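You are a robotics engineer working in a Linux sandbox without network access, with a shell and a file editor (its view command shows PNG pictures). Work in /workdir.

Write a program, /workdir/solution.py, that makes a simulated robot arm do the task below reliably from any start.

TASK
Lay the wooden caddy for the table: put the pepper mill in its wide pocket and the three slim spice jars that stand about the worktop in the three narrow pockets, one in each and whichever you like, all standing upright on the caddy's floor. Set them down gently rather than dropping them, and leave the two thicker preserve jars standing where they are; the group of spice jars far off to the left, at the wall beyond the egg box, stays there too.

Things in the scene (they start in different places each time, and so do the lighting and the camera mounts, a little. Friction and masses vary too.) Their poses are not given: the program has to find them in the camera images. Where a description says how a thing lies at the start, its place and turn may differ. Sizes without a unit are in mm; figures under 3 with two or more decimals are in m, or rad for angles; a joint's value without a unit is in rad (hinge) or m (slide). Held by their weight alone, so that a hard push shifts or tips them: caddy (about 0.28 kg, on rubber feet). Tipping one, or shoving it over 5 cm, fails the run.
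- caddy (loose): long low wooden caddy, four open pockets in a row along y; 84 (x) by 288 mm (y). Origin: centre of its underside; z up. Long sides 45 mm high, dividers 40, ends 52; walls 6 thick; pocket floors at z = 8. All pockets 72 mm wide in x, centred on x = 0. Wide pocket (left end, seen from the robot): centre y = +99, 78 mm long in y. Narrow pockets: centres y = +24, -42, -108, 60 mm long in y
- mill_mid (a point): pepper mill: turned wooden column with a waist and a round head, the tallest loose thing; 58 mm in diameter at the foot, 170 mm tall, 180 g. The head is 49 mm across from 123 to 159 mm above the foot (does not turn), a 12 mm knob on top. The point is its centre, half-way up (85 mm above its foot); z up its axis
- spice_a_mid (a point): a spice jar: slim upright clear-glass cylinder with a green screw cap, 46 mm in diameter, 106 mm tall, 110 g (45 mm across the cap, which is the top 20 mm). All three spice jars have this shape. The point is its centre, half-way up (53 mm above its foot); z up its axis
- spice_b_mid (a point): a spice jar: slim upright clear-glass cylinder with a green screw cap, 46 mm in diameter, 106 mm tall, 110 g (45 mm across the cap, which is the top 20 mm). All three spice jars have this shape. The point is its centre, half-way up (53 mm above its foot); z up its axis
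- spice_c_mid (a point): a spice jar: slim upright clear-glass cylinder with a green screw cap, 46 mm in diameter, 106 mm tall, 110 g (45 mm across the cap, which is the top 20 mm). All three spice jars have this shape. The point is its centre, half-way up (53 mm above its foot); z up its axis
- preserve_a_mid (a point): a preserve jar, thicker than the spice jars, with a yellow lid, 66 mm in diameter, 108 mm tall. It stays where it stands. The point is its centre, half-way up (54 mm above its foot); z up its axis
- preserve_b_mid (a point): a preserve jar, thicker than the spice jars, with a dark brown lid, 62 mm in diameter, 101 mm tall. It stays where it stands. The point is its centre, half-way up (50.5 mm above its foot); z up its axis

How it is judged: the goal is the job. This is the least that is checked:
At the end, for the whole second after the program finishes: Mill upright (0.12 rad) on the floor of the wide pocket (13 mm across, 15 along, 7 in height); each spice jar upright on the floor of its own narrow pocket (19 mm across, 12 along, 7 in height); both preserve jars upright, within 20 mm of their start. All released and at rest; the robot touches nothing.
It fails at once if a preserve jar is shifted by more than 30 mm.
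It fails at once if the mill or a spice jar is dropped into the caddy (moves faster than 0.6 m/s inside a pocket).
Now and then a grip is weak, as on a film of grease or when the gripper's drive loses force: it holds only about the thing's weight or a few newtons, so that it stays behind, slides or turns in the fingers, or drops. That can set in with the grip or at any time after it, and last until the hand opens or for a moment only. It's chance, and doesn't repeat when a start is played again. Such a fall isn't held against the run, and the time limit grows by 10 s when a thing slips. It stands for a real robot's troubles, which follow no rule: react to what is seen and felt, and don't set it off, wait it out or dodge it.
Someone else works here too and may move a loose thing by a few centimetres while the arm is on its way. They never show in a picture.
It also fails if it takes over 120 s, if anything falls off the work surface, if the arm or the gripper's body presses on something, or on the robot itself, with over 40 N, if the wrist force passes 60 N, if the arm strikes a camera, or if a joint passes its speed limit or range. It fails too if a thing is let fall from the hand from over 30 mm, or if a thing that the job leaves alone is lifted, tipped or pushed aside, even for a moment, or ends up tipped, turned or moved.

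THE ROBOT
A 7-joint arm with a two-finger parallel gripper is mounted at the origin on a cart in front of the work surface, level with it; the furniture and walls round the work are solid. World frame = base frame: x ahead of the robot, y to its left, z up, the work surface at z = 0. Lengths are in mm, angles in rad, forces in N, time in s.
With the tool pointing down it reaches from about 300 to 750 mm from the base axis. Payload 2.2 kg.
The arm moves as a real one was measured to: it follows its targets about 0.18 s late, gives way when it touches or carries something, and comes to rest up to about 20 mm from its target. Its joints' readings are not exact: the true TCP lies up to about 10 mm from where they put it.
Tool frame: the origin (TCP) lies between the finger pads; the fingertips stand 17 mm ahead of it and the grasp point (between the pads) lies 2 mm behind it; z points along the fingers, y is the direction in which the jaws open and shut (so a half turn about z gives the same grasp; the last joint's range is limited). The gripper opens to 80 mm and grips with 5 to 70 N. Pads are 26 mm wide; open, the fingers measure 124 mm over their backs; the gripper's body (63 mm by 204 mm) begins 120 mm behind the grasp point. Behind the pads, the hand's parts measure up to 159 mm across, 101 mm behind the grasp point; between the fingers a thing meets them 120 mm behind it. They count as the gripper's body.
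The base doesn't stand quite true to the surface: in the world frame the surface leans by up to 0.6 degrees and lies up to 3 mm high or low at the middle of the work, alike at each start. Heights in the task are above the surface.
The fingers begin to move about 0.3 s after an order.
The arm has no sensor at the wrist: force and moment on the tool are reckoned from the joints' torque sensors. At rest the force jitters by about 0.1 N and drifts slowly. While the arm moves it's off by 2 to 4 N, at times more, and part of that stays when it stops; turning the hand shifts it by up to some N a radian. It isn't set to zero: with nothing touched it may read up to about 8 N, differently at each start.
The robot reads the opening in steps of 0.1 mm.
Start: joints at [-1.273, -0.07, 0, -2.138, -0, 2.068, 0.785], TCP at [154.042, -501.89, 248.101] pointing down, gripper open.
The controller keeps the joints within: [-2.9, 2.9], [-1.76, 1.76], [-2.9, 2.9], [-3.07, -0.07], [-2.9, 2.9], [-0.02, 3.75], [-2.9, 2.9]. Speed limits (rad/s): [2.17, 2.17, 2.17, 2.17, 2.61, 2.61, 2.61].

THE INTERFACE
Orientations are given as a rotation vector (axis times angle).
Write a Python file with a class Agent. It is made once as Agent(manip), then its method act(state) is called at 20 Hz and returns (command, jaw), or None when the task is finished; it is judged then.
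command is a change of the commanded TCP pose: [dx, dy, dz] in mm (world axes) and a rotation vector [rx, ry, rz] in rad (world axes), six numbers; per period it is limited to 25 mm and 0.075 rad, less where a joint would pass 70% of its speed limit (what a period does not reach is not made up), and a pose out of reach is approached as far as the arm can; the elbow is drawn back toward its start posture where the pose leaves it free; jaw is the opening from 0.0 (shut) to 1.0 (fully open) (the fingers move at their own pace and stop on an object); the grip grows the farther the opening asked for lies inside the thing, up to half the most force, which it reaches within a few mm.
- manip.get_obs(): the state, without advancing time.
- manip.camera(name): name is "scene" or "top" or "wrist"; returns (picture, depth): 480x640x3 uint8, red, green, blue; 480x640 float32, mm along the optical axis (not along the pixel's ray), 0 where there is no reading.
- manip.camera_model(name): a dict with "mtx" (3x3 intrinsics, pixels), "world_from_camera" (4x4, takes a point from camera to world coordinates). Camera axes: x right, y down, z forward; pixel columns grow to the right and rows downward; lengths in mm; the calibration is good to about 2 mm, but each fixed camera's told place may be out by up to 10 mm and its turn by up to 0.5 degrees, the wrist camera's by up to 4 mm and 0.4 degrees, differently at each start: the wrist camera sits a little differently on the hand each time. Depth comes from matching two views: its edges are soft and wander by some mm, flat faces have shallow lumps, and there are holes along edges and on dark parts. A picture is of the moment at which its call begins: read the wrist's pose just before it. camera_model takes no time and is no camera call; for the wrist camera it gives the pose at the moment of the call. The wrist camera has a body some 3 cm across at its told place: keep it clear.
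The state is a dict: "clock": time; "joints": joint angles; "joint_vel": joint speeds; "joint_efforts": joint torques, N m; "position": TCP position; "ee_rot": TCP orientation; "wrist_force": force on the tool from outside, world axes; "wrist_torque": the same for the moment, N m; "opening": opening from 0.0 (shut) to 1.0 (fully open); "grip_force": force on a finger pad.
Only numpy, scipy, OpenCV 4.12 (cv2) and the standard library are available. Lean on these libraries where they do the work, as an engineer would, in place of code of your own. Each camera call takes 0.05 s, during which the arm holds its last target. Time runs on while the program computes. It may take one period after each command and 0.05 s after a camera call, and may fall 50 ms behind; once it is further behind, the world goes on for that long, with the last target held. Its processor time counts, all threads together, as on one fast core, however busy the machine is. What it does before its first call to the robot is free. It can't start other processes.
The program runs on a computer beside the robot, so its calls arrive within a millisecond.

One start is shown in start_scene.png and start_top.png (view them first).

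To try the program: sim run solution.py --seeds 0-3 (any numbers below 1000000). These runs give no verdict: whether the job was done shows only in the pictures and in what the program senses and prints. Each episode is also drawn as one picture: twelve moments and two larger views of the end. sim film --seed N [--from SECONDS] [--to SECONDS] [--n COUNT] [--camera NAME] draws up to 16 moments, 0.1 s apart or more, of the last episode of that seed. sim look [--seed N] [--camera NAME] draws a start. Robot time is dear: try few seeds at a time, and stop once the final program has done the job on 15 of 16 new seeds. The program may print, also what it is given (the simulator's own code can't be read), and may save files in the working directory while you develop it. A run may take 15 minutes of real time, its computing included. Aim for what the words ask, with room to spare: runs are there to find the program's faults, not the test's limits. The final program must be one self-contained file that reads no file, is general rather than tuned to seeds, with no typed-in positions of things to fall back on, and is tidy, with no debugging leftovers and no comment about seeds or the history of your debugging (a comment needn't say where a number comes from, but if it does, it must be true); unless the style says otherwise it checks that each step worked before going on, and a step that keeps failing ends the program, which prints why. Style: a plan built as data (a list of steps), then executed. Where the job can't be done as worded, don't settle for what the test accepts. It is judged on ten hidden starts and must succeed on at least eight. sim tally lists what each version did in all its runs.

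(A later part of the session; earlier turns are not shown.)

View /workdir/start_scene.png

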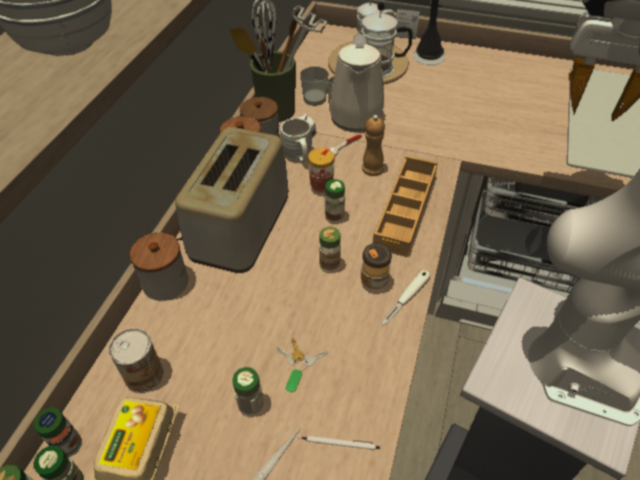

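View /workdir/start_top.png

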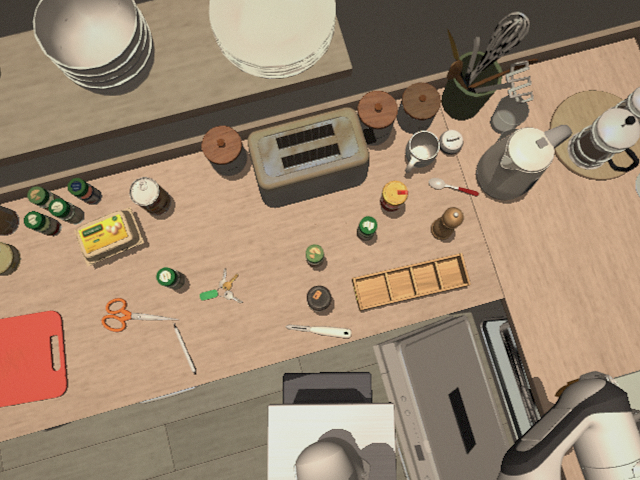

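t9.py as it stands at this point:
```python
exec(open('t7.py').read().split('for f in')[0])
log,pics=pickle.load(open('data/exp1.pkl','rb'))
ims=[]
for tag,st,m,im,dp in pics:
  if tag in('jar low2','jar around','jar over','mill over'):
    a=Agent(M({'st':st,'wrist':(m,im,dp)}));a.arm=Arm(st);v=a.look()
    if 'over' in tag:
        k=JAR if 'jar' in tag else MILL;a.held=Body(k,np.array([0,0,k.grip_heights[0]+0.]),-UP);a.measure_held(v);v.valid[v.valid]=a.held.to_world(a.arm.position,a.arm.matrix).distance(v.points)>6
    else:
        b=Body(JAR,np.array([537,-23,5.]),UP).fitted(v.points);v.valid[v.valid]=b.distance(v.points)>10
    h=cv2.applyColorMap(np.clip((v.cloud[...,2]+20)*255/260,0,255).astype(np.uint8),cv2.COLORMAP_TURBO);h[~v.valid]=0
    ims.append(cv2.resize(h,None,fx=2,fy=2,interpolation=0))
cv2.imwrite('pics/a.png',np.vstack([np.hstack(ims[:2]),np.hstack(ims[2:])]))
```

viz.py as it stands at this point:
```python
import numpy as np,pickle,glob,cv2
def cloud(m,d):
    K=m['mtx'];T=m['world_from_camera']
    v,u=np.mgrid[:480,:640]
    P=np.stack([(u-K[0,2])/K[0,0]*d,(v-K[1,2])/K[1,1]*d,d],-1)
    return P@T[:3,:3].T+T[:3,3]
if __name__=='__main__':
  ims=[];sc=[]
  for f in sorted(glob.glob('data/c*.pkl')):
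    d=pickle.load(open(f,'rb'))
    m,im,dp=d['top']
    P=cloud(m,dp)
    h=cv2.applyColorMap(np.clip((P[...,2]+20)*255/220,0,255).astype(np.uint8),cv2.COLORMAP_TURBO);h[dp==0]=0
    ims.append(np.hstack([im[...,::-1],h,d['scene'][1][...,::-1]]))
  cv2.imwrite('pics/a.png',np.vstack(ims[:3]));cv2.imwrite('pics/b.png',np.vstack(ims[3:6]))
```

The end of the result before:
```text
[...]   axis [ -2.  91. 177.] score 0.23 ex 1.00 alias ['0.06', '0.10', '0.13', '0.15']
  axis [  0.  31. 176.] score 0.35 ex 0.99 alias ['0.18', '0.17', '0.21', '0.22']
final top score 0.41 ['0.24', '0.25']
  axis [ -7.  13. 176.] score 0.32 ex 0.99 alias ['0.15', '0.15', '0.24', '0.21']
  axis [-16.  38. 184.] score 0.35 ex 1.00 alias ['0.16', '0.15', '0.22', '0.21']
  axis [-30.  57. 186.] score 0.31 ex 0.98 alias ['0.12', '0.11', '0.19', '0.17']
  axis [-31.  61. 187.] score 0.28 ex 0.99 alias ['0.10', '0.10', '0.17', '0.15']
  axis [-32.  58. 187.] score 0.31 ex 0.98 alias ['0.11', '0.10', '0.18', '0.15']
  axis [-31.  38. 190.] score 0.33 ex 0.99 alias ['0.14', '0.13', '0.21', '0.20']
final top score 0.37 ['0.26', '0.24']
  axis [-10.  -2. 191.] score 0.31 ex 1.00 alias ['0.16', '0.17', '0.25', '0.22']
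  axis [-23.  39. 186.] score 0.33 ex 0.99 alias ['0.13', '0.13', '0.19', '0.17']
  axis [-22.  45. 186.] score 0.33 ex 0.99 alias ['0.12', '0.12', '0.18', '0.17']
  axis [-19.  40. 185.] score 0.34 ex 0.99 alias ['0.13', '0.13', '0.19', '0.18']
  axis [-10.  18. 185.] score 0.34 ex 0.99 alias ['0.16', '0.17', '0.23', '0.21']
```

```bash
cd /workdir; rm -rf data/r*; md5sum solution.py; sim run solution.py --seeds 200-207 | grep -v drawn
```

```text
67f3890cc1691930a03e17d2cfd3af41  solution.py
seed 200: ran (64.61 s, 1.71 s of it while the program computed)
  peaks (forces smoothed over 0.04 s; joint_speed as a share of its limit): {'wrist_N': 5.75, 'joint_speed': 0.61}
  printed:
    63.3 s: the mill and the three jars stand in their pockets.
seed 201: ran (80.12 s, 2.32 s of it while the program computed)
  peaks (forces smoothed over 0.04 s; joint_speed as a share of its limit): {'wrist_N': 5.69, 'joint_speed': 0.58}
  printed:
    7.0 s: lift failed: the grip on the spice jar has gone weak
    29.1 s: lift failed: the grip on the spice jar has gone weak
    78.8 s: the mill and the three jars stand in their pockets.
seed 202: ran (65.68 s, 1.73 s of it while the program computed)
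  peaks (forces smoothed over 0.04 s; joint_speed as a share of its limit): {'wrist_N': 5.87, 'joint_speed': 0.56}
  printed:
    64.4 s: the mill and the three jars stand in their pockets.
seed 203: ran (68.53 s, 2.12 s of it while the program computed)
  peaks (forces smoothed over 0.04 s; joint_speed as a share of its limit): {'wrist_N': 5.04, 'joint_speed': 0.61}; upsets: ['caddy was moved 23 mm at 9.7 s']
  printed:
    67.2 s: the mill and the three jars stand in their pockets.
seed 204: ran (67.58 s, 2.03 s of it while the program computed)
  peaks (forces smoothed over 0.04 s; joint_speed as a share of its limit): {'wrist_N': 5.42, 'joint_speed': 0.6}
  printed:
    66.3 s: the mill and the three jars stand in their pockets.
seed 205: ran (83.76 s, 2.16 s of it while the program computed)
  peaks (forces smoothed over 0.04 s; joint_speed as a share of its limit): {'wrist_N': 7.82, 'joint_speed': 0.58}; upsets: ['caddy was moved 21 mm at 8.6 s']
  printed:
    25.8 s: lift failed: the grip on the spice jar has gone weak
    47.7 s: lift failed: the grip on the spice jar has gone weak
    82.5 s: the mill and the three jars stand in their pockets.
seed 206: ran (67.35 s, 2.3 s of it while the program computed)
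  peaks (forces smoothed over 0.04 s; joint_speed as a share of its limit): {'wrist_N': 5.75, 'joint_speed': 0.58}; upsets: ['caddy was moved 22 mm at 8.9 s']
  printed:
    66.0 s: the mill and the three jars stand in their pockets.
seed 207: ran (70.12 s, 2.12 s of it while the program computed)
  peaks (forces smoothed over 0.04 s; joint_speed as a share of its limit): {'wrist_N': 4.93, 'joint_speed': 0.6}; upsets: ['caddy was moved 16 mm at 9.7 s']
  printed:
    68.8 s: the mill and the three jars stand in their pockets.
8 run
```

```bash
cd /workdir; sim run solution.py --seeds 208-215 | grep -v drawn; sim look --seed 200 --camera top; ls pics | grep -E '_2[01][0-9]\.png'
```

```text
seed 208: ran (71.67 s, 2.27 s of it while the program computed)
  peaks (forces smoothed over 0.04 s; joint_speed as a share of its limit): {'wrist_N': 5.22, 'joint_speed': 0.64}
  printed:
    70.4 s: the mill and the three jars stand in their pockets.
seed 209: ran (62.38 s, 2.17 s of it while the program computed)
  peaks (forces smoothed over 0.04 s; joint_speed as a share of its limit): {'wrist_N': 4.91, 'joint_speed': 0.6}
  printed:
    61.1 s: the mill and the three jars stand in their pockets.
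seed 210: ran (69.1 s, 2.35 s of it while the program computed)
  peaks (forces smoothed over 0.04 s; joint_speed as a share of its limit): {'wrist_N': 5.28, 'joint_speed': 0.64}; upsets: ['caddy was moved 23 mm at 4.2 s']
  printed:
    7.3 s: lift failed: the grip on the spice jar has gone weak
    67.8 s: the mill and the three jars stand in their pockets.
seed 211: ran (71.08 s, 2.33 s of it while the program computed)
  peaks (forces smoothed over 0.04 s; joint_speed as a share of its limit): {'wrist_N': 5.56, 'joint_speed': 0.58}; upsets: ['caddy was moved 22 mm at 9.2 s']
  printed:
    69.8 s: the mill and the three jars stand in their pockets.
seed 212: ran (63.89 s, 2.14 s of it while the program computed)
  peaks (forces smoothed over 0.04 s; joint_speed as a share of its limit): {'wrist_N': 6.39, 'joint_speed': 0.58}
  printed:
    62.6 s: the mill and the three jars stand in their pockets.
seed 213: ran (66.5 s, 2.15 s of it while the program computed)
  peaks (forces smoothed over 0.04 s; joint_speed as a share of its limit): {'wrist_N': 5.46, 'joint_speed': 0.65}
  printed:
    65.2 s: the mill and the three jars stand in their pockets.
seed 214: ran (64.6 s, 1.9 s of it while the program computed)
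  peaks (forces smoothed over 0.04 s; joint_speed as a share of its limit): {'wrist_N': 4.78, 'joint_speed': 0.62}; upsets: ['caddy was moved 24 mm at 3.7 s']
  printed:
    63.3 s: the mill and the three jars stand in their pockets.
seed 215: ran (67.35 s, 2.3 s of it while the program computed)
  peaks (forces smoothed over 0.04 s; joint_speed as a share of its limit): {'wrist_N': 5.83, 'joint_speed': 0.64}; upsets: ['caddy was moved 25 mm at 2.7 s']
  printed:
    66.0 s: the mill and the three jars stand in their pockets.
8 run
picture: /workdir/pics/look_1.png
film_82_200.png
film_82_201.png
film_82_202.png
film_82_203.png
film_82_204.png
film_82_205.png
film_82_206.png
film_82_207.png
film_90_208.png
film_90_209.png
film_90_210.png
film_90_211.png
film_90_212.png
film_90_213.png
film_90_214.png
film_90_215.png
```

```bash
cd /workdir; for s in $(seq 200 215); do f=$(sim look --seed $s --camera top | sed 's/picture: //'); cp $f data/s$s.png; done; cat > t16.py <<'E'
import cv2,glob,numpy as np
ends=[];diffs=[];sc=[]
for s in range(200,216):
    f=cv2.imread(glob.glob('pics/film_*_%d.png'%s)[0]);e=f[675:,600:];st=cv2.resize(cv2.imread('data/s%d.png'%s),(600,450),interpolation=cv2.INTER_AREA)
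    d=cv2.absdiff(cv2.GaussianBlur(e,(0,0),.8),cv2.GaussianBlur(st,(0,0),.8)).max(2)
    x=(0.55*e).astype(np.uint8);x[d>35]=(255,0,255)
    def c(i): i=cv2.resize(i[90:360,40:500],None,fx=1.05,fy=1.05);cv2.putText(i,str(s),(4,18),0,.6,(0,255,255),2);return i
    ends.append(c(e));diffs.append(c(x))
    z=cv2.resize(f[450+40:450+220,900+30:900+260],None,fx=2.1,fy=2.1,interpolation=cv2.INTER_CUBIC);cv2.putText(z,str(s),(4,18),0,.6,(0,255,255),2);sc.append(z)
g=lambda L:np.vstack([np.hstack(L[i:i+4]) for i in range(0,16,4)])
cv2.imwrite('pics/a.png',g(ends));cv2.imwrite('pics/b.png',g(diffs));cv2.imwrite('pics/c.png',g(sc))
E
python3 t16.py; sim tally | tail -30
```

View /workdir/pics/a.png

View /workdir/pics/b.png

View /workdir/pics/c.png

```text
versions 1-2: 7 runs
version 3, exp2.py: 1 runs, on seeds 3; peak wrist force 9 N, highest fall 0 mm, largest shift of a thing to be left alone 0 mm
version 4, dev.py: 2 runs, on seeds 2-3; peak wrist force 5 N, highest fall 0 mm, largest shift of a thing to be left alone 0 mm
version 5, dev.py: 6 runs, on seeds 4-9; peak wrist force 12 N, highest fall 0 mm, largest shift of a thing to be left alone 0 mm
version 6, cap.py: 30 runs, on seeds 10-39; peak wrist force 0 N, highest fall 0 mm, largest shift of a thing to be left alone 0 mm
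version 7, devi.py: 3 runs, on seeds 10-12; peak wrist force 7 N, highest fall 6 mm, largest shift of a thing to be left alone 0 mm
version 8, dev.py: 8 runs, on seeds 13-19,39; peak wrist force 6 N, highest fall 0 mm, largest shift of a thing to be left alone 0 mm
version 9, devi.py: 4 runs, on seeds 20-23; peak wrist force 5 N, highest fall 515 mm, largest shift of a thing to be left alone 0 mm
version 10, dev.py: 1 runs, on seeds 23; peak wrist force 5 N, highest fall 0 mm, largest shift of a thing to be left alone 0 mm
version 11, solution.py: 8 runs, on seeds 100-107; peak wrist force 14 N, highest fall 0 mm, largest shift of a thing to be left alone 0 mm
version 12, dev.py: 1 runs, on seeds 103; peak wrist force 5 N, highest fall 0 mm, largest shift of a thing to be left alone 0 mm
version 13, dev.py: 3 runs, on seeds 18,23,103; peak wrist force 6 N, highest fall 0 mm, largest shift of a thing to be left alone 0 mm
version 14, solution.py as it stands: 16 runs, on seeds 200-215; peak wrist force 8 N, highest fall 0 mm, largest shift of a thing to be left alone 0 mm
```

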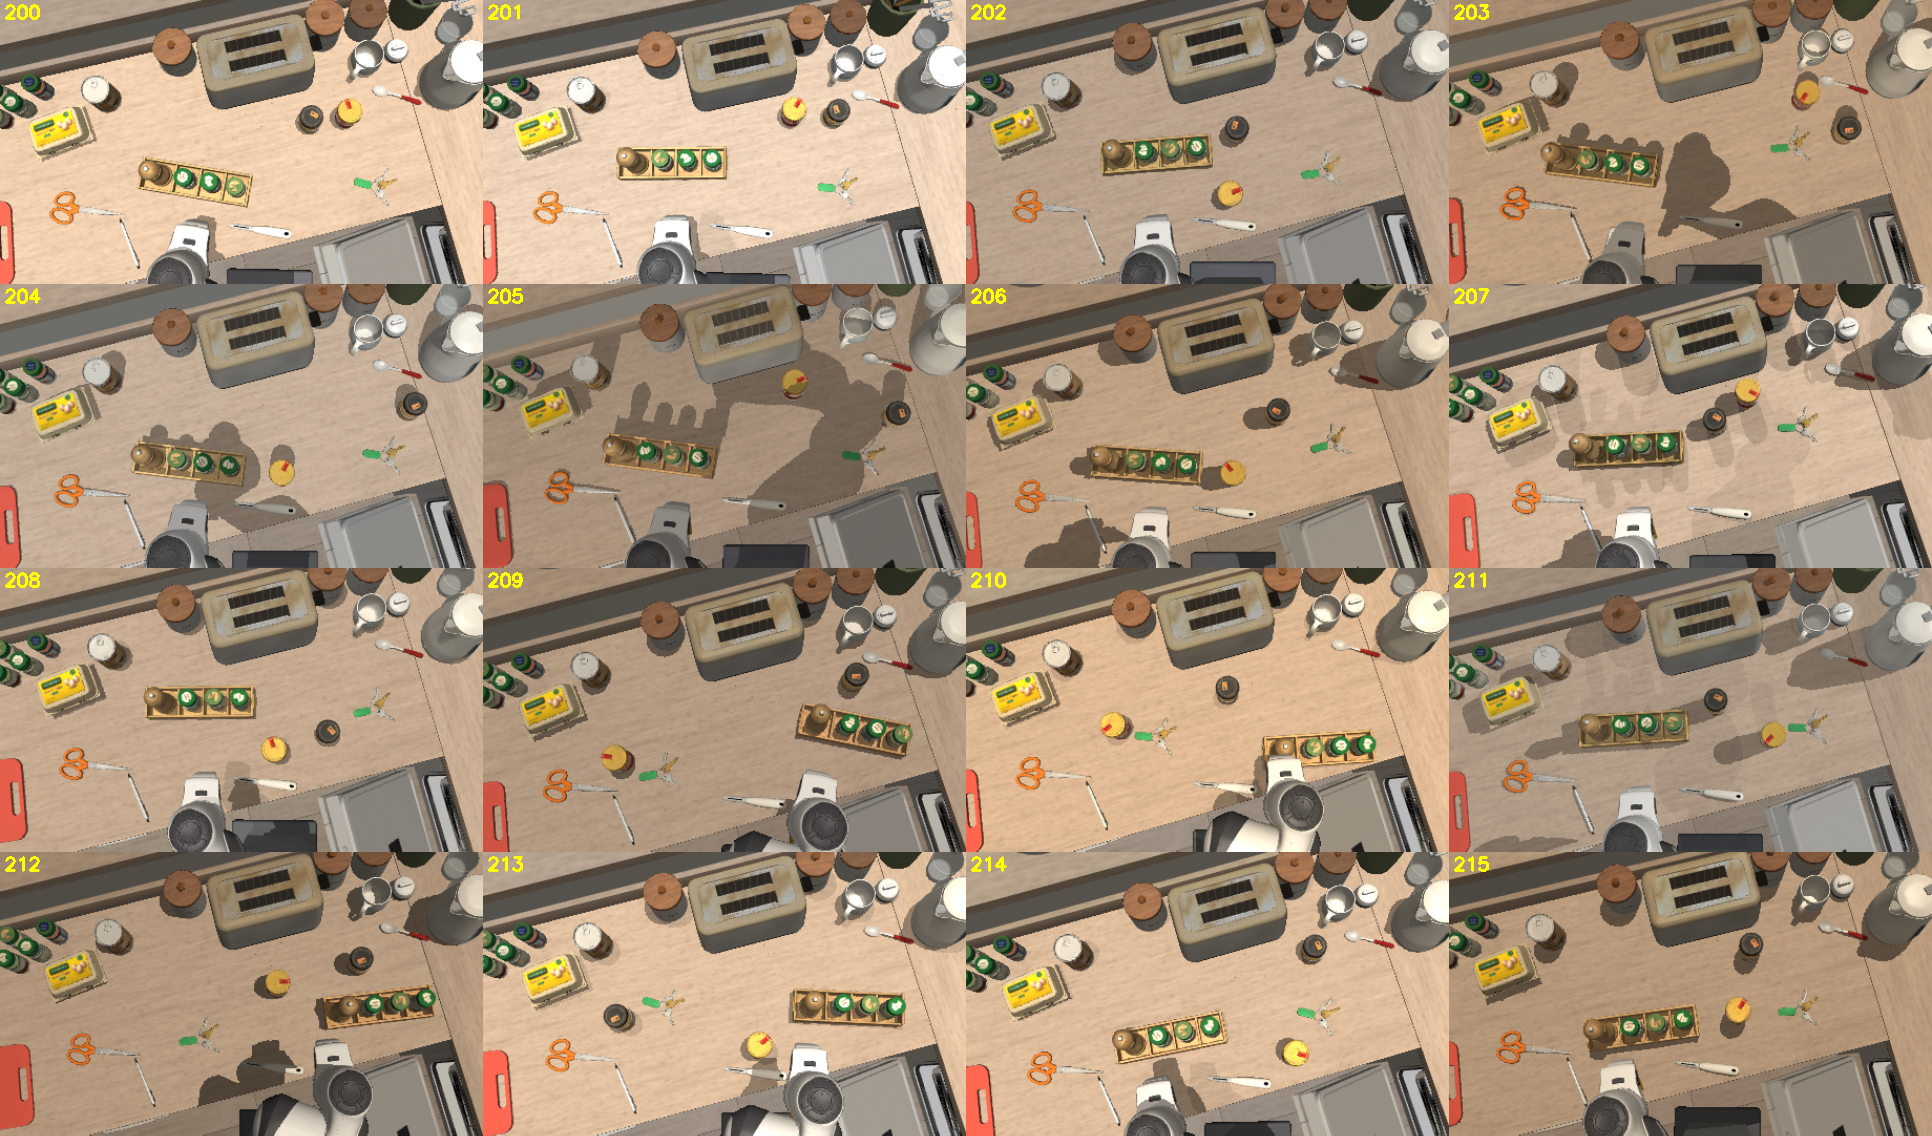

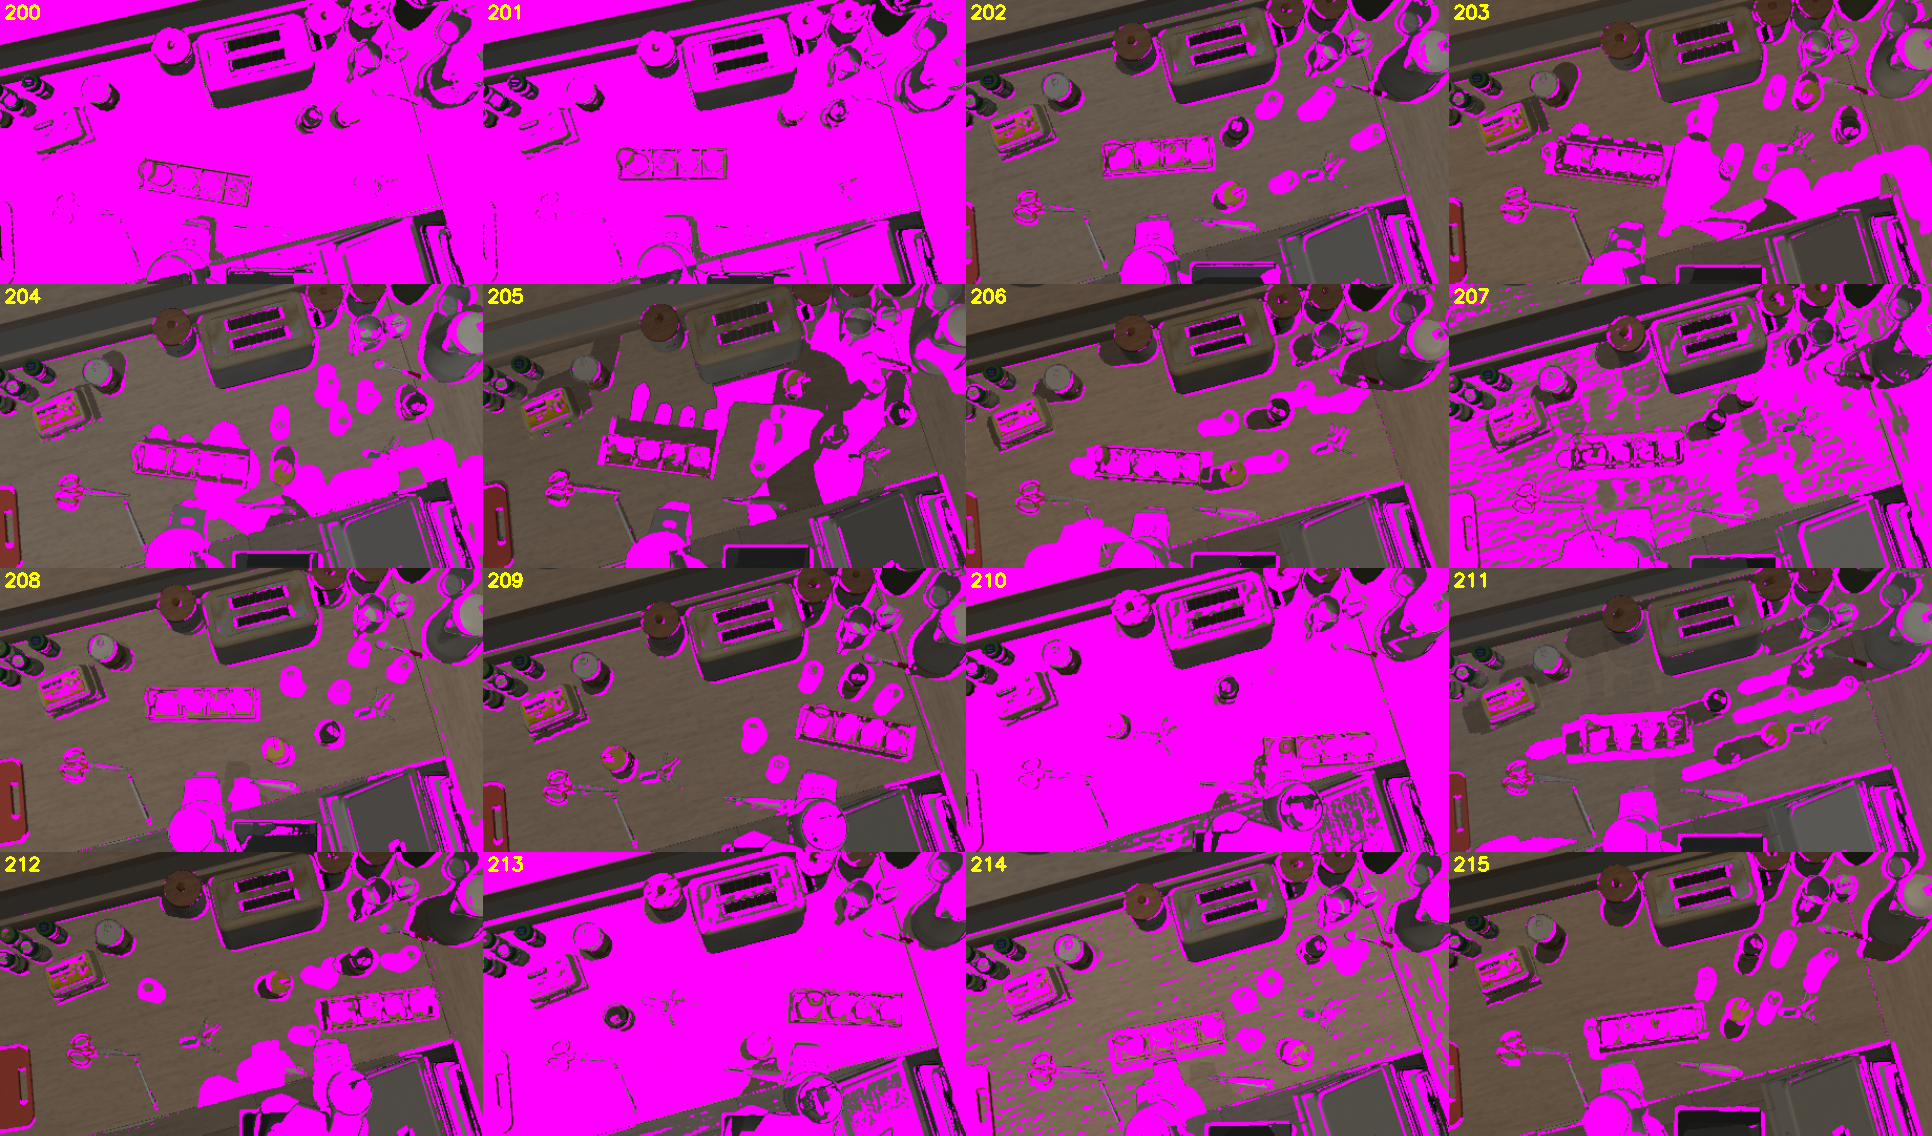

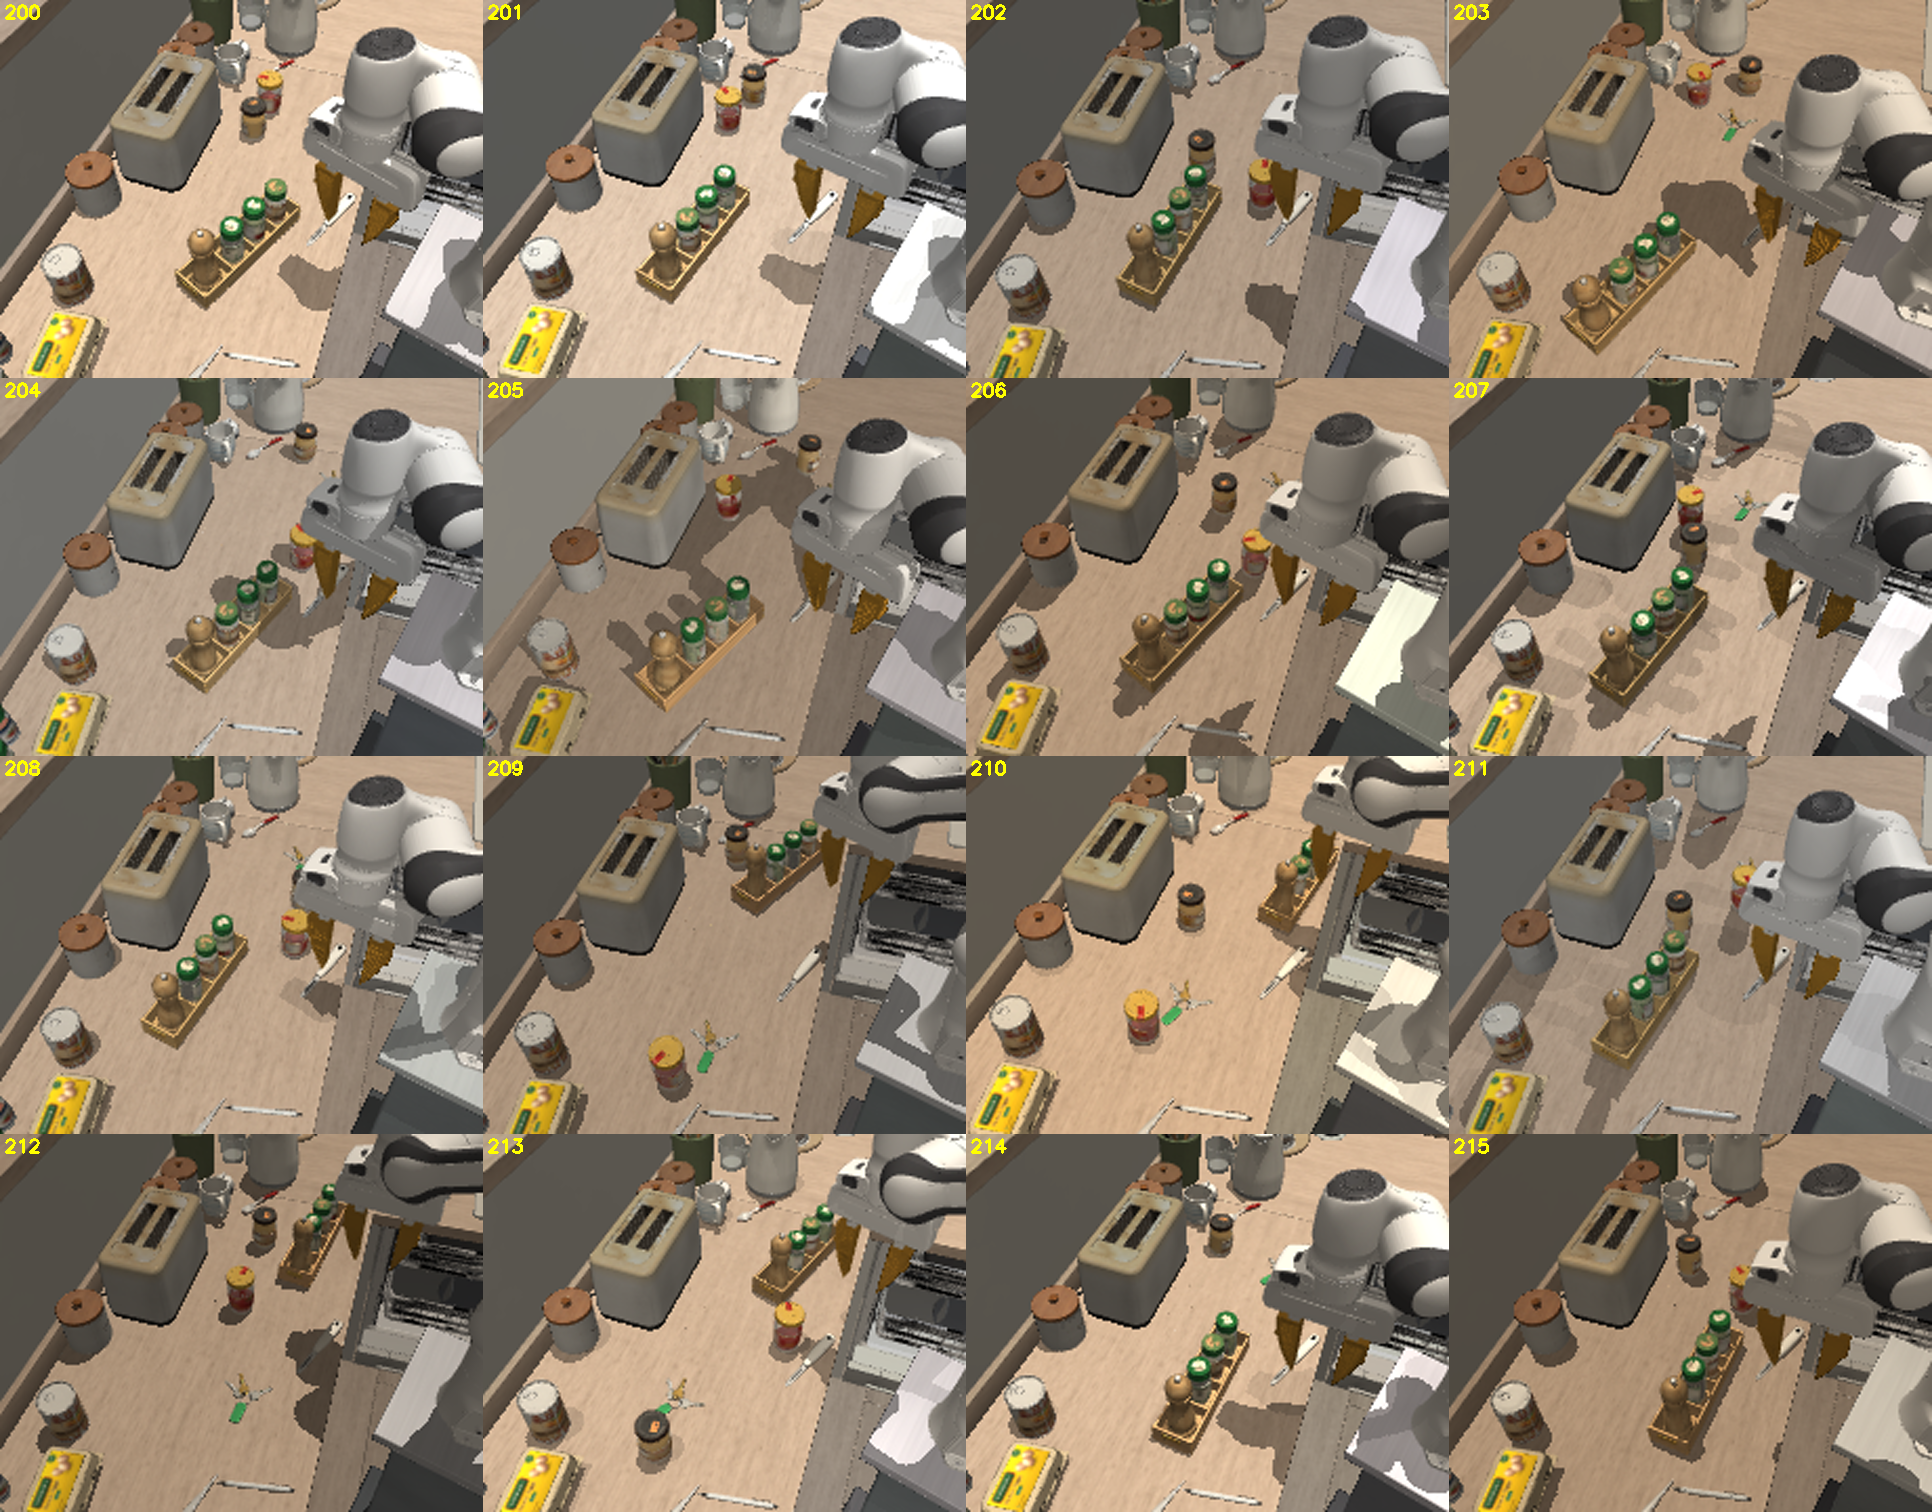

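```bash
cd /workdir; rm -rf data __pycache__ t[0-9]*.py viz*.py exp*.py per0.py cap.py dev*.py inj_tail.py lg.py rp.py go*.sh; md5sum solution.py; grep -n -i -E 'seed|debug|pickle|open\(' solution.py; ls
```

```text
67f3890cc1691930a03e17d2cfd3af41  solution.py
pics
solution.py
start_scene.png
start_top.png
```

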